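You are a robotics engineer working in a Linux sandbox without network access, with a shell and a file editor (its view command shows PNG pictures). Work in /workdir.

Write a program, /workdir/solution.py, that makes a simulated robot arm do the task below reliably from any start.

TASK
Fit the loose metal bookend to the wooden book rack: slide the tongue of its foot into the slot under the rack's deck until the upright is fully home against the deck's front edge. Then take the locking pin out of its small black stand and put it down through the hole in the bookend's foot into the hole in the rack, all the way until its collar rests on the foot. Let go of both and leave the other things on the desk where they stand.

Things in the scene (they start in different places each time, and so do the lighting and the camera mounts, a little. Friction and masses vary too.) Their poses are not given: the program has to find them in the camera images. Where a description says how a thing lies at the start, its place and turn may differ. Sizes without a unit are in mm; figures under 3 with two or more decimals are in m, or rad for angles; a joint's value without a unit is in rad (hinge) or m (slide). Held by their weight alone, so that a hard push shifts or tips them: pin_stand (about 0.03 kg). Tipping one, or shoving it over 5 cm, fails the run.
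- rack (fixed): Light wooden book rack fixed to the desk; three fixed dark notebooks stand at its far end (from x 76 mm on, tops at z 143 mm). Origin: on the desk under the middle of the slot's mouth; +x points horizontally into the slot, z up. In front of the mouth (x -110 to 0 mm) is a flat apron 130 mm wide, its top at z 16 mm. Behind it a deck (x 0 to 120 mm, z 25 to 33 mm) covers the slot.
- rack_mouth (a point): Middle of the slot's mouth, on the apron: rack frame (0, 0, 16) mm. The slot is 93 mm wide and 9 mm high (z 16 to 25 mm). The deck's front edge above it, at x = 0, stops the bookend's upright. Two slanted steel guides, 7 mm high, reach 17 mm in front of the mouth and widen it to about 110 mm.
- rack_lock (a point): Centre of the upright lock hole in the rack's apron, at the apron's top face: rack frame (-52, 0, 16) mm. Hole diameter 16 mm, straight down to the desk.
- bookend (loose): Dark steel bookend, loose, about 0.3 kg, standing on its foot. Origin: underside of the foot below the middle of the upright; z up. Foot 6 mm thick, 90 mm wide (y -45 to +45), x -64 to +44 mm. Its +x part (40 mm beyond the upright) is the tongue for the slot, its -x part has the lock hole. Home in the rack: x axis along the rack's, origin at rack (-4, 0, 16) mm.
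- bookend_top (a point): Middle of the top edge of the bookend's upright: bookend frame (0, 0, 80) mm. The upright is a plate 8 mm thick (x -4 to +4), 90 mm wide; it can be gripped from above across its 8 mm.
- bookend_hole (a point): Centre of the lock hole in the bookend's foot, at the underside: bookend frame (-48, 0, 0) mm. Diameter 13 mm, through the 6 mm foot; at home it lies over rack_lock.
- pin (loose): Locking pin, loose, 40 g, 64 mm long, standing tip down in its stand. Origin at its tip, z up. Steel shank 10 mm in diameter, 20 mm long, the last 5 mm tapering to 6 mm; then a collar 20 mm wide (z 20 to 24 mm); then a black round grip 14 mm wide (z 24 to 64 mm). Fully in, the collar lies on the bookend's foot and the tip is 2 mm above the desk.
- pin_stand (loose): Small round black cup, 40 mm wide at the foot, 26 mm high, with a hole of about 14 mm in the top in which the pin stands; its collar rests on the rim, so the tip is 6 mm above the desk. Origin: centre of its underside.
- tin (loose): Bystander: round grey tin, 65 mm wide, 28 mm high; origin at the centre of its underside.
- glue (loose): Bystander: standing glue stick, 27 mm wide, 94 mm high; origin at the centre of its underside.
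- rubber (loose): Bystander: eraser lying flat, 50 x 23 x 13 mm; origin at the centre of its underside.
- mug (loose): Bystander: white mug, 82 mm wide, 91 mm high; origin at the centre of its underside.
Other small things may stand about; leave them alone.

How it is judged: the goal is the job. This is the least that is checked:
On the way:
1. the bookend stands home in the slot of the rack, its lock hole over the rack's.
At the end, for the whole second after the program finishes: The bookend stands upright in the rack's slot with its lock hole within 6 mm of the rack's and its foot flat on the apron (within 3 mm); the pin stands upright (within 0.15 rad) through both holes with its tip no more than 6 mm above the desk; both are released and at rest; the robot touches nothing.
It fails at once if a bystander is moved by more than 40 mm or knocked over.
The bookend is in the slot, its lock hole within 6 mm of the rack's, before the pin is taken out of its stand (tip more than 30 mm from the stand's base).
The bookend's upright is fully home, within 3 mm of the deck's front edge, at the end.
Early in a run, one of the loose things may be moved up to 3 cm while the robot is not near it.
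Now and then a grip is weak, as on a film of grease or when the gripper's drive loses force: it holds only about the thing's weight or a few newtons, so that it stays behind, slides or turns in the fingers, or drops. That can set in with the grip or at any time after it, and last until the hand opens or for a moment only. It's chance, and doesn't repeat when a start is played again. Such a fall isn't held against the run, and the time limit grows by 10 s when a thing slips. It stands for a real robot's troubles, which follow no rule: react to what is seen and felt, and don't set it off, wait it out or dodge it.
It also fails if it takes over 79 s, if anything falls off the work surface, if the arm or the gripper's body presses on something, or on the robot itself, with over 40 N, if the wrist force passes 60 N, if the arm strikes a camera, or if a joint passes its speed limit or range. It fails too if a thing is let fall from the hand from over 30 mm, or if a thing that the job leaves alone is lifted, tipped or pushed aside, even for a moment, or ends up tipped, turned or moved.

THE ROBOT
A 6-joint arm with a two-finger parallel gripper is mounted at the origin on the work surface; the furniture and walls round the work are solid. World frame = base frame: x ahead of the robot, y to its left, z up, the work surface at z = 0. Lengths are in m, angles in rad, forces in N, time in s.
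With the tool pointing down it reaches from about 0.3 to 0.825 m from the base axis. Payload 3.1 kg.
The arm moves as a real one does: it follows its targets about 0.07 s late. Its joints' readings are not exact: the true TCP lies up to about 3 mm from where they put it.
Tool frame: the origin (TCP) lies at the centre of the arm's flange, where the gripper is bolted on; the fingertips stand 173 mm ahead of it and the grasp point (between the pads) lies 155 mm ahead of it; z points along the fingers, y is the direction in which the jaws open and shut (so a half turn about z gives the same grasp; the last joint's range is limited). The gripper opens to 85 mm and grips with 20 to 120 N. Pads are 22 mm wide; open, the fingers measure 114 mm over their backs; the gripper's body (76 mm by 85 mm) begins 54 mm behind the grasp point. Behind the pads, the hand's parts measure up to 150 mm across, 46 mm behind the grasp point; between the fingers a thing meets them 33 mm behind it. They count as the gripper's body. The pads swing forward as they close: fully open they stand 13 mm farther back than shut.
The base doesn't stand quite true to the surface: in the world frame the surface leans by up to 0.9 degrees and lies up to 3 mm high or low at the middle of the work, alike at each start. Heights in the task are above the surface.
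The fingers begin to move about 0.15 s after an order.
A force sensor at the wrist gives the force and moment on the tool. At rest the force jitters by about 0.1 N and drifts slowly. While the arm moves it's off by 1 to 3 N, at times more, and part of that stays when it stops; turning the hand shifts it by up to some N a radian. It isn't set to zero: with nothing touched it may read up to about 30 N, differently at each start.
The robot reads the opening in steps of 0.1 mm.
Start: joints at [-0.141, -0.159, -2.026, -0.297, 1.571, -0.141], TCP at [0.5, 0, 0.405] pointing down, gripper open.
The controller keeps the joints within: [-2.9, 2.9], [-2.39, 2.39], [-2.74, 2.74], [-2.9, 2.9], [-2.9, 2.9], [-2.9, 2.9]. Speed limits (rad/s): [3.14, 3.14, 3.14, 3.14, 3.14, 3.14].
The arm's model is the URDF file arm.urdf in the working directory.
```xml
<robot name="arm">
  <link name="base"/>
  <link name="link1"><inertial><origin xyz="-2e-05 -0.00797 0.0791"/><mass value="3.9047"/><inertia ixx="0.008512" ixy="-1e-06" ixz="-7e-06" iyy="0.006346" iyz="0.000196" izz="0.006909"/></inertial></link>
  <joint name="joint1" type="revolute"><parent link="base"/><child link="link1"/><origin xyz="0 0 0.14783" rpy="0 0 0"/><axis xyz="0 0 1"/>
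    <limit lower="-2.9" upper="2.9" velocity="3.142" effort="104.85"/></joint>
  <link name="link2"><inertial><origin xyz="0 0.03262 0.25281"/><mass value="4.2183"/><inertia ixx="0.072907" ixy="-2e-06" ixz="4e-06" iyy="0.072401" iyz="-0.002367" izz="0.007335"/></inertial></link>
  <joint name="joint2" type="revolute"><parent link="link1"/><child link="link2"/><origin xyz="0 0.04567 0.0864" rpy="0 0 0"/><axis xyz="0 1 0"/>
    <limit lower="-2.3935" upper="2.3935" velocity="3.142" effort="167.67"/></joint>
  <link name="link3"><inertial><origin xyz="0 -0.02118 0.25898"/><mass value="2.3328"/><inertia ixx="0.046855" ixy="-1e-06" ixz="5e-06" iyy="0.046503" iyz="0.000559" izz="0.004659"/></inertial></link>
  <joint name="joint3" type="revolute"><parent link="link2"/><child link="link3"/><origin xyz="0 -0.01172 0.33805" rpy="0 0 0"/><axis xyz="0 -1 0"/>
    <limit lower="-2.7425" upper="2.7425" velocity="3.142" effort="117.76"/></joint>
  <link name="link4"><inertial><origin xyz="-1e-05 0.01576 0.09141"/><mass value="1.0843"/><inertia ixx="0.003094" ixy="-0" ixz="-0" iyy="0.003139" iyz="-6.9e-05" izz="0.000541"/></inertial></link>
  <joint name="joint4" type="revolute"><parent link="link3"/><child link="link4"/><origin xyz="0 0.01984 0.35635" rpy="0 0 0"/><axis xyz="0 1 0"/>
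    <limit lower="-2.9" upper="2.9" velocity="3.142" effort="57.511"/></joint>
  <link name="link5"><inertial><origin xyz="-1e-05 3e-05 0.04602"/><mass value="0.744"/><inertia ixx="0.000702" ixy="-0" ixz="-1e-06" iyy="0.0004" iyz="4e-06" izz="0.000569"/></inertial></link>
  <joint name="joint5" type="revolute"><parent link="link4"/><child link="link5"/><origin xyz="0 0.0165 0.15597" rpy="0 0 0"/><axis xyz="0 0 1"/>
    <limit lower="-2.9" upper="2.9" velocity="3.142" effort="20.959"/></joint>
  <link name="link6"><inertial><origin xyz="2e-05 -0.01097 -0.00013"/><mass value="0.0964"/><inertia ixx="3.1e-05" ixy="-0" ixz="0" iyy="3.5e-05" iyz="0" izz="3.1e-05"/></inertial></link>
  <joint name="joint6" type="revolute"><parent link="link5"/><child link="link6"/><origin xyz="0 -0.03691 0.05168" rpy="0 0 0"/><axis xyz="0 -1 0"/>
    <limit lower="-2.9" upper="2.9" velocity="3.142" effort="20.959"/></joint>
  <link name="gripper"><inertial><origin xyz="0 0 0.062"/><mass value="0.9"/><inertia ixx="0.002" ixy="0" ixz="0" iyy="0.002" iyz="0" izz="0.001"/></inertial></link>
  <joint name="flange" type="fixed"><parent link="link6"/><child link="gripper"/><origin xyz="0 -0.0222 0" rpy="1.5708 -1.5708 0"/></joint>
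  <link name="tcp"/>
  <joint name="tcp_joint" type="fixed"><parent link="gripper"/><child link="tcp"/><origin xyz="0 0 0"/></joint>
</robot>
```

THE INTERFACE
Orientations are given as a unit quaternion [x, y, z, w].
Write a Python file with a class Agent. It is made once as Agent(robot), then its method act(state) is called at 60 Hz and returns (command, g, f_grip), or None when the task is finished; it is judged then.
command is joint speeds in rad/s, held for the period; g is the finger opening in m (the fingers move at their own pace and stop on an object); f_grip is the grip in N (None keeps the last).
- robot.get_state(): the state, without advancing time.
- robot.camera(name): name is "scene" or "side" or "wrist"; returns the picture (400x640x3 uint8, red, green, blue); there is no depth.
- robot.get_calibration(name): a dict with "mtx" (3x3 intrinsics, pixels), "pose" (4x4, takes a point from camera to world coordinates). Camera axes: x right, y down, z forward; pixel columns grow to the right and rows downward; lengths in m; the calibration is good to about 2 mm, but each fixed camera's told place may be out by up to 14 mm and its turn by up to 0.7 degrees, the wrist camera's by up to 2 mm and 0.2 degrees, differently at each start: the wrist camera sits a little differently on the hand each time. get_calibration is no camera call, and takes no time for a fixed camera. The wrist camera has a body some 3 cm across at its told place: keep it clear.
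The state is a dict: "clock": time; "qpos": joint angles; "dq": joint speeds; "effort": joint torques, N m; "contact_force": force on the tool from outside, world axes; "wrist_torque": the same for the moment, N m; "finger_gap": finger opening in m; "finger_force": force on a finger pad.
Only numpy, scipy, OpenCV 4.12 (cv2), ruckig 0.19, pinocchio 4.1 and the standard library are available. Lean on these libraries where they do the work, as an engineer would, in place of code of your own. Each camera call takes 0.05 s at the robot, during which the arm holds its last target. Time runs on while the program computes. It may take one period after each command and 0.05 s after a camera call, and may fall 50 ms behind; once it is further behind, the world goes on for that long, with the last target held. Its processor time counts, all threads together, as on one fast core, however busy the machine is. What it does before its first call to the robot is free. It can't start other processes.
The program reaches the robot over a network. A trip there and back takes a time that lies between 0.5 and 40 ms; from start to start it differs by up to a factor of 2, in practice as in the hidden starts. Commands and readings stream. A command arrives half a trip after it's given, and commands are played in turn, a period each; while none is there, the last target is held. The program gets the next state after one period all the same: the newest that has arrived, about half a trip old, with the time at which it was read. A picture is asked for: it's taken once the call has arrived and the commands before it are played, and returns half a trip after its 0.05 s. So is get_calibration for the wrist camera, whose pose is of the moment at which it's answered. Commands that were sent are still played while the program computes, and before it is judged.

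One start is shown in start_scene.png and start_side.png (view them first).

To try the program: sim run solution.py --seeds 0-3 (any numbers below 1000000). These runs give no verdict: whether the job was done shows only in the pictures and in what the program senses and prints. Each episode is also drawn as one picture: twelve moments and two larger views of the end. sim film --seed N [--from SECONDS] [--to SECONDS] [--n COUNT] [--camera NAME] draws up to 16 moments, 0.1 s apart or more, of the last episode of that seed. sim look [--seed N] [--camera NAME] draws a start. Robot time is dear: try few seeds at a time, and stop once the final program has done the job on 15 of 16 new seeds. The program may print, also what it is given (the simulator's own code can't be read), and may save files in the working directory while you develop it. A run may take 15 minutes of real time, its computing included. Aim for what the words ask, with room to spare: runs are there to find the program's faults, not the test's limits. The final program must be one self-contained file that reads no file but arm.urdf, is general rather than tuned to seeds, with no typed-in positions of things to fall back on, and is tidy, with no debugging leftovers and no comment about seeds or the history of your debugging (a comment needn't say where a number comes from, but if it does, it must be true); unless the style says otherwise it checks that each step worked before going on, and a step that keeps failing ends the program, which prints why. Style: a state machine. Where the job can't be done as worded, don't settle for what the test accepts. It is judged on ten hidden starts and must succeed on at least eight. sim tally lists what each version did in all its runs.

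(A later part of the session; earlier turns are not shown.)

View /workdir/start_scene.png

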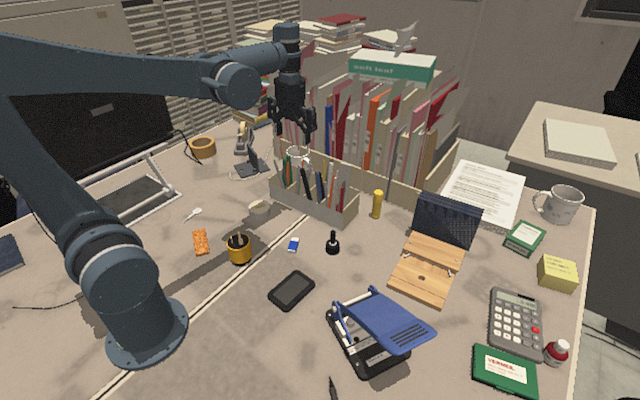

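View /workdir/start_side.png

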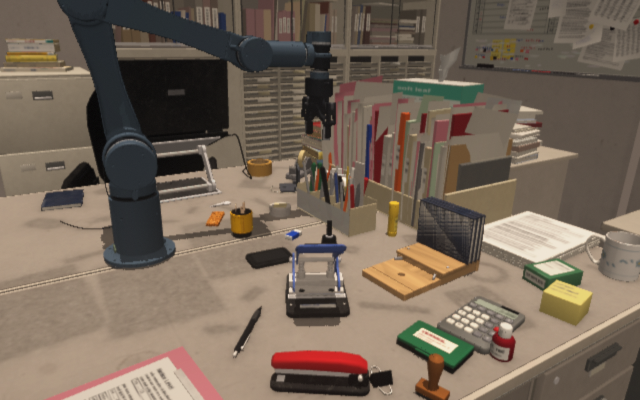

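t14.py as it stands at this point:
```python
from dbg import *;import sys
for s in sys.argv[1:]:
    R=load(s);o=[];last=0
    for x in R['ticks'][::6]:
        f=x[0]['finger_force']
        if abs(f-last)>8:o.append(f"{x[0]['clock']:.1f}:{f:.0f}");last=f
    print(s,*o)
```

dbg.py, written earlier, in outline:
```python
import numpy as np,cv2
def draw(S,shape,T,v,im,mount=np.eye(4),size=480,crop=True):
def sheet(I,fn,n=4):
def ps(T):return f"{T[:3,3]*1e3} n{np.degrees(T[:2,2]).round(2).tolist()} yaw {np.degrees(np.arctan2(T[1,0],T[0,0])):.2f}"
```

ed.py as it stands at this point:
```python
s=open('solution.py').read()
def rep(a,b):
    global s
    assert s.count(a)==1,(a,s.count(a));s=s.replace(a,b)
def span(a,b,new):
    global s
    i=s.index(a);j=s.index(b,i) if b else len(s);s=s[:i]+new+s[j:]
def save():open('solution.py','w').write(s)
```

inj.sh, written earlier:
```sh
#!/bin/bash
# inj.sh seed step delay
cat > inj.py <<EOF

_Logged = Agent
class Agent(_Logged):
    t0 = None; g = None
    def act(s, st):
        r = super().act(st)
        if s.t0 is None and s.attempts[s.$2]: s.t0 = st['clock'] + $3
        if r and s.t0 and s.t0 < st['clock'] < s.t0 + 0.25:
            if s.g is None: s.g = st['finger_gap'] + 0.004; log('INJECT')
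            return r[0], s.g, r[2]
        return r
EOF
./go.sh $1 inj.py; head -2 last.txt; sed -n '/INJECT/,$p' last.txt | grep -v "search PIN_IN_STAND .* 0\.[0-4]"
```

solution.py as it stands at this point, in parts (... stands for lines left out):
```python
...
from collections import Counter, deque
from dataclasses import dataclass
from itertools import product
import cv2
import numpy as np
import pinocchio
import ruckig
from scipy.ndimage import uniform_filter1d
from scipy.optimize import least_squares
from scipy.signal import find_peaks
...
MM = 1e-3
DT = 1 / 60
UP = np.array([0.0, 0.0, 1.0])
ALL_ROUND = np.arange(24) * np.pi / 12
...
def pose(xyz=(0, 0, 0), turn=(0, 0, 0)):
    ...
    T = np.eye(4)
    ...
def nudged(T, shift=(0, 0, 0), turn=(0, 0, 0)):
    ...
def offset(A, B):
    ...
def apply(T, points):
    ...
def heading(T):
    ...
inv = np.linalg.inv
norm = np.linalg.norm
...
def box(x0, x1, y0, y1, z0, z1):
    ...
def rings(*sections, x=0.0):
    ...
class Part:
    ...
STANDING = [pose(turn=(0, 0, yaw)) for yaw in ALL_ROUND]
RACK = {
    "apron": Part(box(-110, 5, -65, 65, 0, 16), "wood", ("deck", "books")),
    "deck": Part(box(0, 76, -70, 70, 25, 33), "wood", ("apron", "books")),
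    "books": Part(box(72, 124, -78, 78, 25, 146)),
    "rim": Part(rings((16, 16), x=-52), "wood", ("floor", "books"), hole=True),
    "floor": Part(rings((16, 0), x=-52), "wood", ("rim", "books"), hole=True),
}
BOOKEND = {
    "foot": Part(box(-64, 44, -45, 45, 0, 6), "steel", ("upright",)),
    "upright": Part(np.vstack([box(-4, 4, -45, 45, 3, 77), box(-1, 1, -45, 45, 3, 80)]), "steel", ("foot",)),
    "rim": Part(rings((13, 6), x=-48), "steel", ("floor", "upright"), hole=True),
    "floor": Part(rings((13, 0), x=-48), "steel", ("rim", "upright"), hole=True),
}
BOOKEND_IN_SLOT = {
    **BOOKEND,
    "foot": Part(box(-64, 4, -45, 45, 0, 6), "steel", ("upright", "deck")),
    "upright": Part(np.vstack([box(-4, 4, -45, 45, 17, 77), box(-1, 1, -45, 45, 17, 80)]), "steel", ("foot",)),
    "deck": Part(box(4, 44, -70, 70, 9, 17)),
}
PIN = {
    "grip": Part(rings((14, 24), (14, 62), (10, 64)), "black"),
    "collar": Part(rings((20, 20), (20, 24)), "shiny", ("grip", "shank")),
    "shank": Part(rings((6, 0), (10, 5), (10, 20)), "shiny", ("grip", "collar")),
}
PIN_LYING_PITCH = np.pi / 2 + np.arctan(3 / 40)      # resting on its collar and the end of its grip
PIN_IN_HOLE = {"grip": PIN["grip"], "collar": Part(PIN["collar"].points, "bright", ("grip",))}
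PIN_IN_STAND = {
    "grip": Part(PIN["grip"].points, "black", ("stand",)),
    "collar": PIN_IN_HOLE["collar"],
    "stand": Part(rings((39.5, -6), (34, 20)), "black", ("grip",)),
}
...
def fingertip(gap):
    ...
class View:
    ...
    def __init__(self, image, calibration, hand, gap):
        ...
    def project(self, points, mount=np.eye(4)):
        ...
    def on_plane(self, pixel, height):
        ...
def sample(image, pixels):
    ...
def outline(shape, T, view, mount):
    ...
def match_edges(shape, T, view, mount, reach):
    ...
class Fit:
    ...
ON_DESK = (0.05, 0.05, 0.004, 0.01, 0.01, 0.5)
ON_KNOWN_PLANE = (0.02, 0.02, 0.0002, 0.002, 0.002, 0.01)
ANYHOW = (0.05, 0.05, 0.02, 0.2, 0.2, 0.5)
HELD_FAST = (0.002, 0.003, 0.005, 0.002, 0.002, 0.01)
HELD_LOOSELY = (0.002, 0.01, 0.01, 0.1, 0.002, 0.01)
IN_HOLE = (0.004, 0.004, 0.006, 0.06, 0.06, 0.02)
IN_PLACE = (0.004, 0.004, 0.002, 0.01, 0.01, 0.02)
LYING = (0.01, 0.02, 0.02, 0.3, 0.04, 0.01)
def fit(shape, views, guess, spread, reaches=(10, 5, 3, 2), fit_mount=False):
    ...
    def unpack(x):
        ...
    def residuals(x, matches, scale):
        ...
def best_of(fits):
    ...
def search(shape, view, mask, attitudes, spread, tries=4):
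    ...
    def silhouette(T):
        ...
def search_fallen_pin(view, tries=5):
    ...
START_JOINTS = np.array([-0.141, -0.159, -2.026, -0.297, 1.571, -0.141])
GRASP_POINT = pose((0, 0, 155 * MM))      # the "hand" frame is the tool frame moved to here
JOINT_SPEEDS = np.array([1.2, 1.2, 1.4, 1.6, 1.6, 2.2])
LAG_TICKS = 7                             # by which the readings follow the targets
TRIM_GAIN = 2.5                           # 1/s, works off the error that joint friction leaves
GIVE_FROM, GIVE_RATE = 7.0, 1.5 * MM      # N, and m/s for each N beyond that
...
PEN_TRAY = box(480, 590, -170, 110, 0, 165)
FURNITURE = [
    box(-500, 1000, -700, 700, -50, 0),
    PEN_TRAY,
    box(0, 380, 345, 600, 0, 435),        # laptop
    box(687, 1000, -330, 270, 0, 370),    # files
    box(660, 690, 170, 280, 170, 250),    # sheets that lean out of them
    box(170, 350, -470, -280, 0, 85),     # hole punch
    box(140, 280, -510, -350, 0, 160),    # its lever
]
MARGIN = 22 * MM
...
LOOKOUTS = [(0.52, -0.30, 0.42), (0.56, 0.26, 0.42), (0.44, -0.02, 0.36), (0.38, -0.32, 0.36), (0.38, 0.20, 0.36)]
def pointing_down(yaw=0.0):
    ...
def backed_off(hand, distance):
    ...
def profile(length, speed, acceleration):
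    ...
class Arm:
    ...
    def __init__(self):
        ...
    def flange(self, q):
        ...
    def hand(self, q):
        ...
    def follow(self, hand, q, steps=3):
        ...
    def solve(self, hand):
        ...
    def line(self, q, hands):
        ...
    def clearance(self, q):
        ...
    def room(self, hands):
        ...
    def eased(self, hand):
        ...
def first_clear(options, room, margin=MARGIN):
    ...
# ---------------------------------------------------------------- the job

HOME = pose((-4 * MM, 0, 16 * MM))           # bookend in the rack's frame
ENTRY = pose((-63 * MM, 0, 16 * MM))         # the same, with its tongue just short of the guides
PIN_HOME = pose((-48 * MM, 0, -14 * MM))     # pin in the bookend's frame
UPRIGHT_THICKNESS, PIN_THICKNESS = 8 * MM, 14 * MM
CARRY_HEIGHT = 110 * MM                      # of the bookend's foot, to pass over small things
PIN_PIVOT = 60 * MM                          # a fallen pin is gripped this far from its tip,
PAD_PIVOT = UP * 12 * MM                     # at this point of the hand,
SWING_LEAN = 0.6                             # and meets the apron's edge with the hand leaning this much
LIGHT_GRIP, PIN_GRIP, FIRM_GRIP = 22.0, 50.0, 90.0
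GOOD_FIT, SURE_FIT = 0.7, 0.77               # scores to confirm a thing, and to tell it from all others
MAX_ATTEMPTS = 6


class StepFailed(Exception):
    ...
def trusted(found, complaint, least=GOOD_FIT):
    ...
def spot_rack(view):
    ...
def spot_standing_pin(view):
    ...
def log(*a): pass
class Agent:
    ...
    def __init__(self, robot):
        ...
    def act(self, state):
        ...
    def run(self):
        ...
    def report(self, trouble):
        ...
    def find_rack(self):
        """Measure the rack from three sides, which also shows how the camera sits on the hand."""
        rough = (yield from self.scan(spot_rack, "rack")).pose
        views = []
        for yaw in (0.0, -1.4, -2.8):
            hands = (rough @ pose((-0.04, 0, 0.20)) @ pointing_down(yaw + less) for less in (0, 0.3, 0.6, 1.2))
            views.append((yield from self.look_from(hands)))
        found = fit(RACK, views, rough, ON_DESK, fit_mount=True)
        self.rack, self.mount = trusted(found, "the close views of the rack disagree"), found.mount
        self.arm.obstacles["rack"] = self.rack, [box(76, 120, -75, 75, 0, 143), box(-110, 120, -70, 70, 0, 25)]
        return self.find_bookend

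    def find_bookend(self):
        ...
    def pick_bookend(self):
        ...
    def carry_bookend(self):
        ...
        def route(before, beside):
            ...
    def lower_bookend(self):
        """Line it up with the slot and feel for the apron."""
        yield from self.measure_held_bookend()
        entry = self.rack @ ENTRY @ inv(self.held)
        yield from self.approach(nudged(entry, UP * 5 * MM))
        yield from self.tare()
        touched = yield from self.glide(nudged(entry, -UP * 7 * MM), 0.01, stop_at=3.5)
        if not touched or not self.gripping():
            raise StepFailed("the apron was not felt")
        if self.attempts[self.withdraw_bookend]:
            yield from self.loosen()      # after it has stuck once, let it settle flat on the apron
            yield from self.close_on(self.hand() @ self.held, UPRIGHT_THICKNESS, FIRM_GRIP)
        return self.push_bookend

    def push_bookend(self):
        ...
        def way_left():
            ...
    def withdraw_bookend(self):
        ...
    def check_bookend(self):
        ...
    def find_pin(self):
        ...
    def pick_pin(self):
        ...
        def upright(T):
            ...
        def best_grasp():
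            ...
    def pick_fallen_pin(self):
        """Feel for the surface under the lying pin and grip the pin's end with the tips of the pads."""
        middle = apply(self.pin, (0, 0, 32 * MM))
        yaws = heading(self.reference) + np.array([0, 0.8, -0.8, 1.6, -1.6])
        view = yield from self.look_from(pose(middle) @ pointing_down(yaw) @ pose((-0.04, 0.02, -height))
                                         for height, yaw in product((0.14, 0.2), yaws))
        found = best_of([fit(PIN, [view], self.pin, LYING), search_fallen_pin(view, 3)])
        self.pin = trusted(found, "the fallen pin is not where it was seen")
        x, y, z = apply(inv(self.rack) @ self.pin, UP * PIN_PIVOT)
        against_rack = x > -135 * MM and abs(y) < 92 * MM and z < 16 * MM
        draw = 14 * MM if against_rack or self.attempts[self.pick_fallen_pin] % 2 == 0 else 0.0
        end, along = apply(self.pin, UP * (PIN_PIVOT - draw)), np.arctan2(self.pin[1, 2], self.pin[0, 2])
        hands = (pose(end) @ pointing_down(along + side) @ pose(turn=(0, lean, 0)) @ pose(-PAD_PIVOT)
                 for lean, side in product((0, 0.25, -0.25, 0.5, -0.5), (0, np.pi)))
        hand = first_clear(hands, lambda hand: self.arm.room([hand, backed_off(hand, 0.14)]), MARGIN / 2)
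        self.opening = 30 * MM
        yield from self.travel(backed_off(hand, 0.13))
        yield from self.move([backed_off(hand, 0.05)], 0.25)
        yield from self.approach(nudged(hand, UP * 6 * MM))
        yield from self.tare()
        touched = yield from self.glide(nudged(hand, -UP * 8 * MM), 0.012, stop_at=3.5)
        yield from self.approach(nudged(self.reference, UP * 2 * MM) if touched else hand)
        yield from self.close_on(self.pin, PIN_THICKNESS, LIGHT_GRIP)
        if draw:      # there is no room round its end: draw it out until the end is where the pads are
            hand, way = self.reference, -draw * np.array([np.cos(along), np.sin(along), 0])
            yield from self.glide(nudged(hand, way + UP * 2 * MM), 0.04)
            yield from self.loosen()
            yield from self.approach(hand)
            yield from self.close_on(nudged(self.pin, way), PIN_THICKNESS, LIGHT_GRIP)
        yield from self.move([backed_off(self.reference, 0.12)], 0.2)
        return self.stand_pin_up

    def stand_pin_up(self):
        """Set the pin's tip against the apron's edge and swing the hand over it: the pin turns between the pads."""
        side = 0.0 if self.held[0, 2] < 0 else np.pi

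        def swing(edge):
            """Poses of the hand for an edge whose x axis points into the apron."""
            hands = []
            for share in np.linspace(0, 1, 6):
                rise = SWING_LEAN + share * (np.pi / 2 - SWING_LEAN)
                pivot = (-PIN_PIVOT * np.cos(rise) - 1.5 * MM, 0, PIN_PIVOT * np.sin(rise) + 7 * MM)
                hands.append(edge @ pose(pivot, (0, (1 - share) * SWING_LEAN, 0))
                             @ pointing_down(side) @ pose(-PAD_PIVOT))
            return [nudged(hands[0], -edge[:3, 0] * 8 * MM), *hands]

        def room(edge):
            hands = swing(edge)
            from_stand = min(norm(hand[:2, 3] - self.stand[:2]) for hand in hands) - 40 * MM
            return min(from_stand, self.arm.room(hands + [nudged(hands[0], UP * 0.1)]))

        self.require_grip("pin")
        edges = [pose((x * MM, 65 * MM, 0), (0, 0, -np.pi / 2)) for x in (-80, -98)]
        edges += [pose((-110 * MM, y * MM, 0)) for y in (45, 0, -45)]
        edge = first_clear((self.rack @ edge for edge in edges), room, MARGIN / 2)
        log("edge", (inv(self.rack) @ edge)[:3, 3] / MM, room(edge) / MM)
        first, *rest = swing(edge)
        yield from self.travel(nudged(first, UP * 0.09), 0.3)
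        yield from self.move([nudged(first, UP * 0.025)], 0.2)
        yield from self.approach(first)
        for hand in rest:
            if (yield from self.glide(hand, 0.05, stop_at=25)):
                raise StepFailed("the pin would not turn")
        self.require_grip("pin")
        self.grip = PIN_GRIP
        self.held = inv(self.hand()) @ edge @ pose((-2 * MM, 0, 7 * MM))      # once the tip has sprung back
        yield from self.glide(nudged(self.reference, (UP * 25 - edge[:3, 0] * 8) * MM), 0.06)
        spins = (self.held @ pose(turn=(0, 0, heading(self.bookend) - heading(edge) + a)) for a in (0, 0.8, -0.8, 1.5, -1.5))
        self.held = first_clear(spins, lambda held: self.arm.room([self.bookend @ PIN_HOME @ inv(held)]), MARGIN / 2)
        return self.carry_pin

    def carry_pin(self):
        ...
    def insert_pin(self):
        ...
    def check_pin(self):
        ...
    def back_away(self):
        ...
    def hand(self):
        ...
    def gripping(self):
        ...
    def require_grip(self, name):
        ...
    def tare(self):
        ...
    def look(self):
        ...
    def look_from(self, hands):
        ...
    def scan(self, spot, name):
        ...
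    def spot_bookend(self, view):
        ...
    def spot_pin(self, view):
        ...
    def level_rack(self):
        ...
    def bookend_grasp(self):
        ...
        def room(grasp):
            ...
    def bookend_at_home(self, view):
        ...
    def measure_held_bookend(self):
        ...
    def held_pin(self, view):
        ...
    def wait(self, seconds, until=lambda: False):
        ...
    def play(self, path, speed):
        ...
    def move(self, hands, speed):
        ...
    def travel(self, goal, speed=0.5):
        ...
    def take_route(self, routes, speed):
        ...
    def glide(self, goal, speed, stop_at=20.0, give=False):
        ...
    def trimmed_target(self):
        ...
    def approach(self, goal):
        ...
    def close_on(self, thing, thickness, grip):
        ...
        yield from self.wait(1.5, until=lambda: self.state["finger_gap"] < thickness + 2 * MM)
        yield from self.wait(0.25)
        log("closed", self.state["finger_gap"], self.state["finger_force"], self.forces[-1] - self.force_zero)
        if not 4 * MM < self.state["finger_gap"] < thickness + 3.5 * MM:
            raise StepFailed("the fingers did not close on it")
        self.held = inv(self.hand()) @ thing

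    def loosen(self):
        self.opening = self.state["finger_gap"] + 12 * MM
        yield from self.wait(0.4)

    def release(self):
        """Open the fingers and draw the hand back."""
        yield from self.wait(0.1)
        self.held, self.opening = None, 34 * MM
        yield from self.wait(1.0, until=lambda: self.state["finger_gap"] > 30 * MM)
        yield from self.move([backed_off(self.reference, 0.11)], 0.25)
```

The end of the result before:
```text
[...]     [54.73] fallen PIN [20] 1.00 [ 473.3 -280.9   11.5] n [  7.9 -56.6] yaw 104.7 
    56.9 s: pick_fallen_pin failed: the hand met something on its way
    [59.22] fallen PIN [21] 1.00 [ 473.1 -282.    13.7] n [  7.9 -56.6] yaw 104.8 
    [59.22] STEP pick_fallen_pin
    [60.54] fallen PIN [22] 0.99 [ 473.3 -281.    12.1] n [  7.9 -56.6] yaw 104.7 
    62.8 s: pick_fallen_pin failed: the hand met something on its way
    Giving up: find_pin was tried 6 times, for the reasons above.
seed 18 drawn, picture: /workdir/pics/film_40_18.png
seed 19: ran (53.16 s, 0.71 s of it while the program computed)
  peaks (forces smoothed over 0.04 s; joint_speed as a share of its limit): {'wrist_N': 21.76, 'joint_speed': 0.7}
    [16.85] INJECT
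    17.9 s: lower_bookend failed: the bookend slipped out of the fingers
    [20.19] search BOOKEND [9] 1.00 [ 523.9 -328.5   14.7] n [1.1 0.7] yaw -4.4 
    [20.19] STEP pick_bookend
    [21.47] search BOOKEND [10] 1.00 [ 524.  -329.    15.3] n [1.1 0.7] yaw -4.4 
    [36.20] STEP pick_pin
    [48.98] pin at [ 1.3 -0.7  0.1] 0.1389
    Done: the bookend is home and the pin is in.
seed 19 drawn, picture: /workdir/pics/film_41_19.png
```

```bash
cd /workdir; python t14.py 17; python -c "
from dbg import *
print('\n'.join(l for l in load(17)['log'] if 36<float(l[1:l.index(']')])<80 and 'search' not in l));print([l for l in load(18)['log'] if 'contact' in l])"; python dbg.py v 18 14 16; cp z.png z2.png; python dbg.py v 17 14 17 18 19 20 23; python dbg.py t 17 56.5 62.5 12
```

View /workdir/z.png

View /workdir/z2.png

```text
17 13.2:29 14.2:92 23.7:3 30.4:49 33.1:0 39.9:9 40.5:0 49.5:24 49.9:12 50.1:25 50.5:0 52.3:24 52.5:11 52.6:2 52.8:26 60.9:52 71.2:0 86.1:10 87.2:1 87.6:24 88.6:0 90.4:23 98.0:52
[37.08] fit PIN [14] 0.93 [ 472.  -501.2   14.7] n [-22.4 -52.6] yaw 59.8 
[37.08] fallen PIN [14] 0.93 [ 471.9 -501.    16.1] n [-22.4 -52.6] yaw 59.9 
[39.90] contact [-1.1  1.3 12.2]
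[39.92] STEP back_away
[41.15] STEP find_pin
[42.50] fit PIN_IN_HOLE [15] 0.21 [ 471.3 -438.3    4.7] n [1.2 0.5] yaw -12.2 
[42.50] fallen PIN [15] 0.91 [ 470.1 -501.5   11.1] n [-21.7 -52.9] yaw 60.1 
[42.50] STEP pick_fallen_pin
[43.81] fit PIN [16] 0.91 [ 471.8 -500.3   15.3] n [-21.4 -52.9] yaw 60.7 
[43.81] fallen PIN [16] 0.93 [ 471.8 -500.4   15.9] n [-21.4 -52.9] yaw 60.4 
[47.01] approached [-0.4 -0.7  0.1 -0.1 -0.6 -1.2]
[48.01] contact [-1.6  2.2  4.8]
[49.12] approached [-0.2 -0.9 -0.7 -0.6 -1.2 -0.3]
[49.66] closed 0.01282 23.89 [ 1.3 -1.6 -3.3]
[52.01] approached [-1.  -1.   1.  -1.7 -0.7 -2.4]
[52.51] closed 0.01339 10.85 [-0.2  0.1  0. ]
[53.61] STEP stand_pin_up
[53.61] edge [-80.  65.   0.] 17.63
[57.59] approached [-0.3 -0.2 -0.2  0.   0.4 -1. ]
[61.58] STEP carry_pin
[63.27] STEP insert_pin
[63.55] fit BOOKEND_IN_SLOT [17] 0.96 [ 516.6 -450.7   17.5] n [1.  0.6] yaw -12.2 
[63.55] home error [-0.1 -0.8  0.1]
[63.55] slid -20.5 1.0393932
[64.57] approached [ 0.4 -0.4  1.1 -1.4 -0.4  0.6]
[66.95] slid 7 1.1866078
[66.95] pin at [ 0.3  0.4 15.9] 22.87
[67.35] slid 7 1.1866078
[68.50] approached [ 0.1  0.6 -1.3  1.6  2.   0.6]
[70.88] slid 21 1.4101174
[70.88] pin at [ -4.2  -0.7 -11.7] 9.338
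[72.24] STEP check_pin
[72.89] fit BOOKEND_IN_SLOT [20] 0.86 [ 516.7 -450.9   17.5] n [1.  0.6] yaw -12.1 
[72.89] home error [ 0.  -0.9  0.1]
[73.73] fit BOOKEND_IN_SLOT [21] 0.76 [ 516.8 -450.8   18.1] n [0.9 0.5] yaw -12.1 
[73.73] home error [ 0.1 -0.8  0.7]
[73.73] fit PIN_IN_HOLE [20, 21] 0.31 [ 467.5 -438.3    6.6] n [2.  2.1] yaw -12.2 
[73.73] STEP back_away
[73.73] STEP find_pin
[75.05] fit PIN_IN_HOLE [22] 0.47 [ 467.3 -437.4    4.8] n [1.1 0.5] yaw -12.2 
[75.05] fallen PIN [22] 1.00 [ 407.6 -431.    17.9] n [56.8 -6.1] yaw -179.7 
[75.05] STEP pick_fallen_pin
[76.38] fit PIN [23] 0.93 [ 411.  -430.9   26.9] n [56.9 -6.1] yaw -177.9 
[76.38] fallen PIN [23] 0.91 [ 410.9 -430.9   26.7] n [56.9 -6.1] yaw -179.1 
[78.80] contact [-6.7  4.8 10.5]
[78.82] STEP back_away
['[20.02] contact [-0.5  0.7  3.8]', '[22.85] contact [-9.8  6.2  7.1]', '[39.42] contact [-6.5  5.  14.3]', '[45.19] contact [-5.4  4.2 12.7]', '[51.13] contact [-5.3  4.  12.4]', '[56.91] contact [-5.5  3.8 12.4]', '[62.75] contact [-8.6  6.3 17. ]']
56.61 [ 467.8 -319.4   76.9] [ 0.1 -0.4  4.2 -1.1 -0.8 -0.3] [ 0.   0.1 -0.4] [-0.4  0.   0.7] 12.7 26
56.81 [ 467.4 -318.8   64.2] [-0.3  0.2  6.9  1.2  1.  -0.4] [-0.   0.2  0.3] [-0.5  0.5  0.4] 12.7 26
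57.01 [ 467.4 -318.2   52.3] [-0.3  0.8  0.6  2.2  1.8  0.4] [ 0.2 -0.1  1.1] [-0.4  0.   0. ] 12.7 26
57.21 [ 467.9 -318.8   52.3] [ 0.2  0.3  0.6  0.  -0.4  1. ] [ 0.2 -0.3  0.9] [-0.3 -0.   0.4] 12.7 26
57.41 [ 468.  -319.    52.4] [ 0.3  0.1  0.7 -0.7 -0.9  1. ] [ 0.  -0.3  0.5] [-0.4  0.   0.6] 12.7 26
57.61 [ 467.9 -318.9   51.9] [ 0.3  0.2  0.2 -0.  -0.4  1. ] [-0.1 -0.4  0.3] [-0.1 -0.1  0.5] 12.7 26
57.81 [ 467.4 -318.9   50.3] [ 1.   6.5 -1.4  2.2  1.4  0.1] [-0.2 -0.6  0.4] [-0.1 -0.1  0.5] 12.7 26
58.01 [ 465.2 -327.    51.3] [-0.8 -0.1 -0.5  0.4  0.4 -2.8] [-0.1 -1.6  1.2] [-0.5 -1.   0.5] 12.7 26
58.21 [ 465.  -328.    51.7] [-0.7  0.7 -3.1 33.1 -4.8 -0.2] [ 0.2 -1.3  1.2] [-0.3  0.9  0.3] 12.7 26
58.41 [ 464.6 -334.4   58.1] [-0.2 -1.7 -3.3 32.9 -6.3 -2.4] [0.8 0.5 1.4] [-0.2 -0.2  0.2] 12.7 26
58.61 [ 464.7 -333.2   61.2] [-0.1 -0.3 -0.3  4.9 -0.7 -0.9] [0.8 1.4 1.5] [-0.5  0.1  0. ] 12.7 26
58.81 [ 464.5 -333.5   63.1] [ 0.5  3.2 -2.6 42.  -8.8 -0.6] [0.8 1.3 1.4] [-0.6 -0.2  0.1] 12.7 26
59.01 [ 464.3 -338.3   69.5] [ 1.   2.   0.  16.5 -5.5  1.4] [0.7 1.2 0.7] [-0.2 -0.1  0.6] 12.7 26
59.21 [ 463.6 -339.4   69.7] [ 0.3  1.1  0.1  6.9 -2.   0.4] [0.3 0.5 0.5] [-0.3 -0.   0.4] 12.7 26
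59.41 [ 462.3 -343.3   71.2] [ 0.3  3.3 -2.6 47.2 -9.8 -1.5] [0.4 0.5 0.4] [0.1 0.5 0.1] 12.7 26
59.61 [ 462.  -347.8   75.3] [ 0.5  1.2 -0.1 10.1 -3.   0.6] [0.4 0.6 0.2] [-0.2 -0.   0.5] 12.7 26
59.81 [ 461.4 -349.    75.3] [ 0.1  1.3 -0.6 18.2 -4.  -0.8] [0.3 0.3 0.3] [-0.1 -0.   0.4] 12.7 26
60.01 [ 460.5 -354.    77.4] [ 0.8  3.6 -1.4 44.9 -9.9 -0.6] [0.5 0.6 0.3] [-0.4 -0.5  1.3] 12.7 26
60.21 [ 459.9 -357.4   78.9] [ 0.4  1.1 -0.2  7.7 -1.8  0.8] [0.3 0.4 0.2] [-0.1 -0.1  0.4] 12.7 26
60.41 [ 459.3 -359.2   79.4] [ 0.5  2.4 -0.2 33.2 -7.5 -1. ] [0.3 0.2 0.3] [-0.3 -0.2  0.3] 12.7 26
60.61 [ 458.6 -365.9   82.8] [  1.2   2.4   2.4  30.1 -10.6  -0.1] [ 0.3  0.8 -0.4] [-0.1 -0.4  0.1] 12.7 26
60.81 [ 457.9 -367.9   81.9] [ 0.5  0.5  1.4  4.5 -3.1  0.3] [-0.2  0.7 -1.9] [0.2 0.1 0.2] 12.7 26
61.01 [ 457.4 -367.8   80.1] [-0.4 -1.4 -6.9  4.   0.4 -0.6] [-0.1  0.5 -1.8] [-0.1 -0.3  0.9] 11.7 52
61.21 [ 457.6 -363.7   89.2] [-1.  -0.9 -9.2  5.2  3.2  0.2] [ 0.1  0.  -0.3] [-0.1 -0.2  0.9] 11.7 52
61.41 [ 458.  -360.   101.4] [-1.1  0.5 -3.9  3.2  2.2  0.5] [ 0.5 -0.6  0.6] [-0.2 -0.5  1.2] 11.7 52
61.61 [ 458.6 -360.3  104.3] [-0.5  0.3 -1.1  1.6  1.1  0.1] [ 0.8 -1.   1.3] [-0.4 -0.2  0.1] 11.7 52
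61.81 [ 459.  -360.7  107.1] [-0.1 -0.1  1.7  1.2  0.8 -0. ] [ 0.8 -1.   1.3] [-0.1 -0.3 -0.2] 11.7 52
62.01 [ 459.4 -361.   122.4] [ 0.3 -0.5 17.  -1.  -1.4 -0.2] [ 0.8 -1.   1.3] [-0.2  0.2  1.3] 11.7 52
62.21 [ 458.8 -360.7  124.9] [-0.3 -0.1 -0.1  0.1  0.6 -0.5] [0. 0. 0.] [-0.2 -0.4  0.2] 11.7 52
62.41 [ 460.4 -362.2  127.3] [  1.3  -1.6   2.3  -3.3  -2.7 -50.8] [0. 0. 0.] [-0.9 -0.7  0.7] 11.7 52
```

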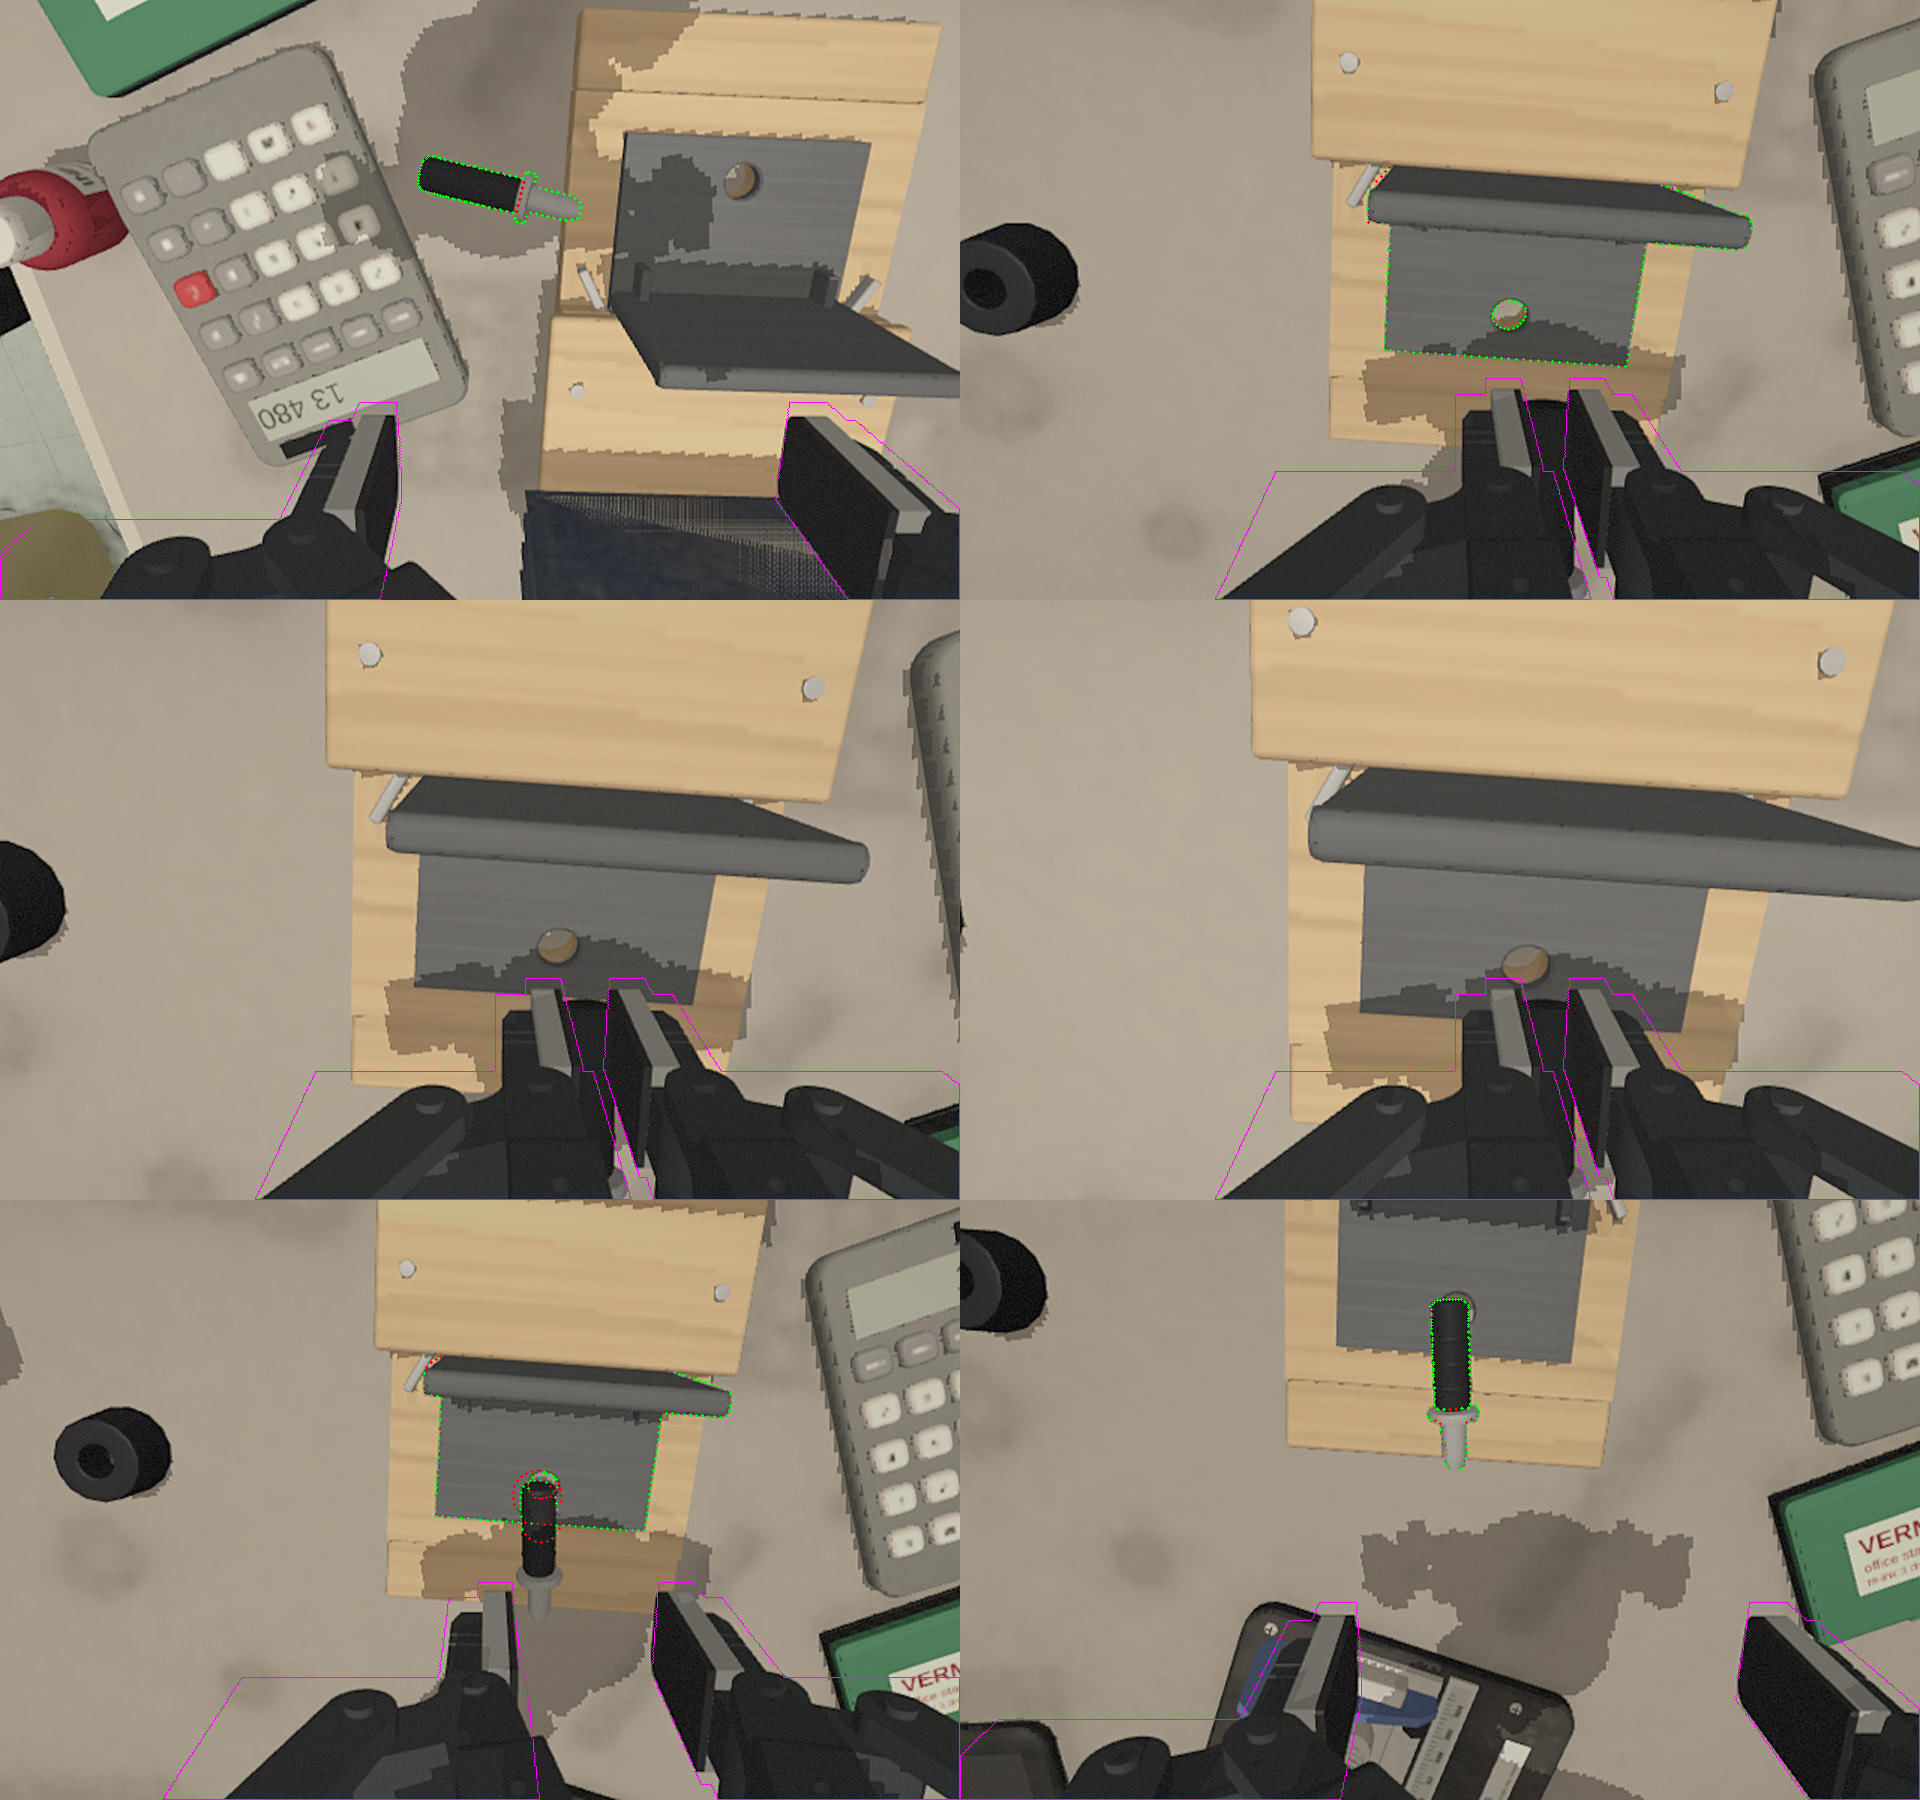

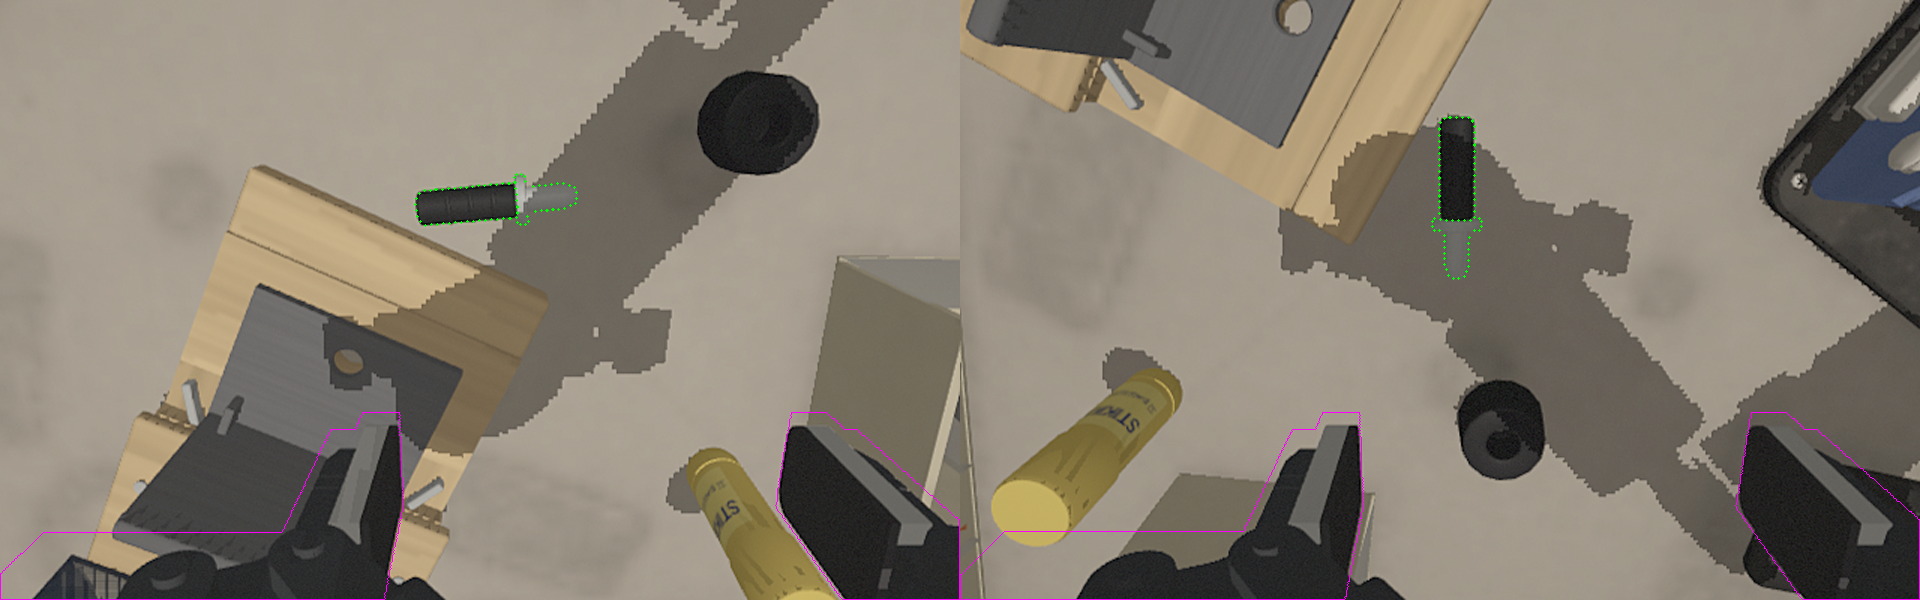

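```bash
cd /workdir; cp solution.py v_draw.py; python - <<'E'
from ed import *
rep("grip the pin's end with the tips","grip it with the tips")
span("        x, y, z = apply(inv(self.rack) @ self.pin, UP","        yield from self.travel(backed_off(hand, 0.13))",'''        along = np.arctan2(self.pin[1, 2], self.pin[0, 2])

        def room(hand):
            """Beside the rack, the fingers need room as well as the arm."""
            tips = apply(inv(self.rack) @ hand, np.vstack([box(-11, 11, -19, 19, 18, 18), box(-7, 7, -26, 26, 15, 15)]))
            beside = norm(tips[:, :2] - np.clip(tips, RACK_BASE[0], RACK_BASE[-1])[:, :2], axis=1).min()
            return min(self.arm.room([hand, backed_off(hand, 0.13)]), 5 * MM + 3 * beside)

        hands = (pose(apply(self.pin, UP * place * MM)) @ pointing_down(along + side) @ pose(turn=(0, lean, 0))
                 @ pose(-PAD_PIVOT) for lean, place, side in product((0, 0.25, -0.25), (52, 45, 38), (0, np.pi)))
        hand = first_clear(hands, room, MARGIN / 2)
        self.opening = 21 * MM
''')
span("        if draw: ","        yield from self.move([backed_off(self.reference, 0.12)]","")
rep("self.approach(nudged(hand, UP * 6 * MM))","self.approach(nudged(hand, UP * 12 * MM))")
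rep("nudged(hand, -UP * 8 * MM), 0.012","nudged(hand, -UP * 8 * MM), 0.015")
rep("box(76, 120, -75, 75, 0, 143), box(-110, 120, -70, 70, 0, 25)]","RACK_BOOKS, RACK_BASE]")
rep("BOOKEND = {","RACK_BASE, RACK_BOOKS = box(-110, 120, -66, 66, 0, 25), box(76, 120, -75, 75, 0, 143)\nBOOKEND = {")
rep('''        def swing(edge):
            """Poses of the hand for an edge whose x axis points into the apron."""
''','''        length = norm(self.held[:3, 3] - PAD_PIVOT)

        def swing(edge):
            """Poses of the hand for an edge whose x axis points into the apron."""
''')
rep("np.pi\n\n        length","np.pi\n        length")
rep("(-PIN_PIVOT * np.cos(rise) - 1.5 * MM, 0, PIN_PIVOT * np.sin(rise) + 7 * MM)","(-length * np.cos(rise) - 1.5 * MM, 0, length * np.sin(rise) + 7 * MM)")
rep('''        self.require_grip("pin")
        self.grip = PIN_GRIP
''','''            log("swing", self.forces[-1] - self.force_zero, self.state["finger_gap"])
        self.require_grip("pin")
        if (self.force_zero - np.mean(self.forces, 0)) @ edge[:3, 0] < 0.8:
            raise StepFailed("the pin did not bear on the apron's edge")
        self.grip = PIN_GRIP
''')
span("PIN_PIVOT = 60","SWING_LEAN","PAD_PIVOT = UP * 12 * MM                     # a fallen pin is gripped at this point of the hand\n")
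span("    def loosen","    def release","")
rep('''            yield from self.loosen()      # after it has stuck once, let it settle flat on the apron
''','''            self.opening = 18 * MM      # after it has stuck once, let it settle flat on the apron
            yield from self.wait(0.4)
''')
save()
E
F='^seed|wrist|INJ|fail|Done|Giving|stopped|stuck|edge|fallen|pin at|STEP (pick|stand)|search BOOKEND|Error|swing'
./inj.sh 17 carry_pin 1.4 | grep -E "$F" | head -40; ./inj.sh 18 carry_pin 0.85 | grep -E "$F" | head -40
```

```text
seed 17: ran (66.66 s, 1.38 s of it while the program computed)
  peaks (forces smoothed over 0.04 s; joint_speed as a share of its limit): {'wrist_N': 13.97, 'joint_speed': 0.7}
    [33.12] INJECT
    33.8 s: insert_pin failed: the pin slipped out of the fingers
    [35.93] fallen PIN [13] 0.85 [ 461.9 -438.3   16.7] n [-57.1   2. ] yaw -0.0 
    [35.93] STEP pick_fallen_pin
    [37.33] fallen PIN [14] 0.81 [ 461.5 -438.7   25.4] n [-57.1   2.1] yaw 0.1 
    [43.70] STEP stand_pin_up
    [43.70] edge [-80.  65.   0.] 12.64
    [48.58] swing [0.5 2.5 0.9] 0.01267
    [49.13] swing [2.9 8.4 1. ] 0.01267
    [49.68] swing [1.7 4.7 1. ] 0.01267
    [50.23] swing [1.5 2.8 0.6] 0.01253
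    [50.78] swing [0.2 3.1 1.1] 0.01238
    [51.33] swing [0.5 3.3 1.2] 0.01123
    [56.40] pin at [ 2.7  0.8 16.4] 16.37
    56.4 s: the pin stopped 16 mm high
    [59.27] pin at [-2.7 -1.  16.1] 16.13
    59.3 s: the pin stopped 16 mm high
    [62.41] pin at [ 5.  -0.6  2. ] 2.004
    Done: the bookend is home and the pin is in.
seed 17 drawn, picture: /workdir/pics/film_42_17.png
seed 18: ran (65.72 s, 2.64 s of it while the program computed)
  peaks (forces smoothed over 0.04 s; joint_speed as a share of its limit): {'wrist_N': 27.45, 'joint_speed': 0.7}
    [31.68] INJECT
    32.9 s: insert_pin failed: the pin slipped out of the fingers
    [35.31] fallen PIN [13] 1.00 [ 473.3 -285.9   10.7] n [  9.2 -56.4] yaw 105.0 
    [35.31] STEP pick_fallen_pin
    [36.58] fallen PIN [14] 1.00 [ 474.3 -285.9   11.5] n [  9.1 -56.4] yaw 105.2 
    39.5 s: pick_fallen_pin failed: the hand met something on its way
    [41.84] fallen PIN [15] 1.00 [ 473.6 -286.5   13.8] n [  9.1 -56.4] yaw 104.9 
    [41.84] STEP pick_fallen_pin
    [43.17] fallen PIN [16] 0.99 [ 473.7 -285.6   12.5] n [  9.1 -56.4] yaw 104.7 
    45.5 s: pick_fallen_pin failed: the hand met something on its way
    [47.81] fallen PIN [17] 1.00 [ 473.7 -286.5   14. ] n [  9.1 -56.4] yaw 105.0 
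    [47.81] STEP pick_fallen_pin
    [49.04] fallen PIN [18] 0.99 [ 473.9 -285.5   12.4] n [  9.  -56.4] yaw 104.6 
    51.3 s: pick_fallen_pin failed: the hand met something on its way
    [53.65] fallen PIN [19] 1.00 [ 473.5 -286.5   13.8] n [  9.2 -56.4] yaw 104.9 
    [53.65] STEP pick_fallen_pin
    [55.00] fallen PIN [20] 0.99 [ 473.7 -285.6   12.3] n [  9.2 -56.4] yaw 104.7 
    57.2 s: pick_fallen_pin failed: the hand met something on its way
    [59.62] fallen PIN [21] 1.00 [ 473.6 -286.5   13.9] n [  9.1 -56.4] yaw 104.9 
    [59.62] STEP pick_fallen_pin
    [60.92] fallen PIN [22] 1.00 [ 473.8 -285.6   12.3] n [  9.  -56.4] yaw 104.7 
    63.1 s: pick_fallen_pin failed: the hand met something on its way
    Giving up: find_pin was tried 6 times, for the reasons above.
seed 18 drawn, picture: /workdir/pics/film_43_18.png
```

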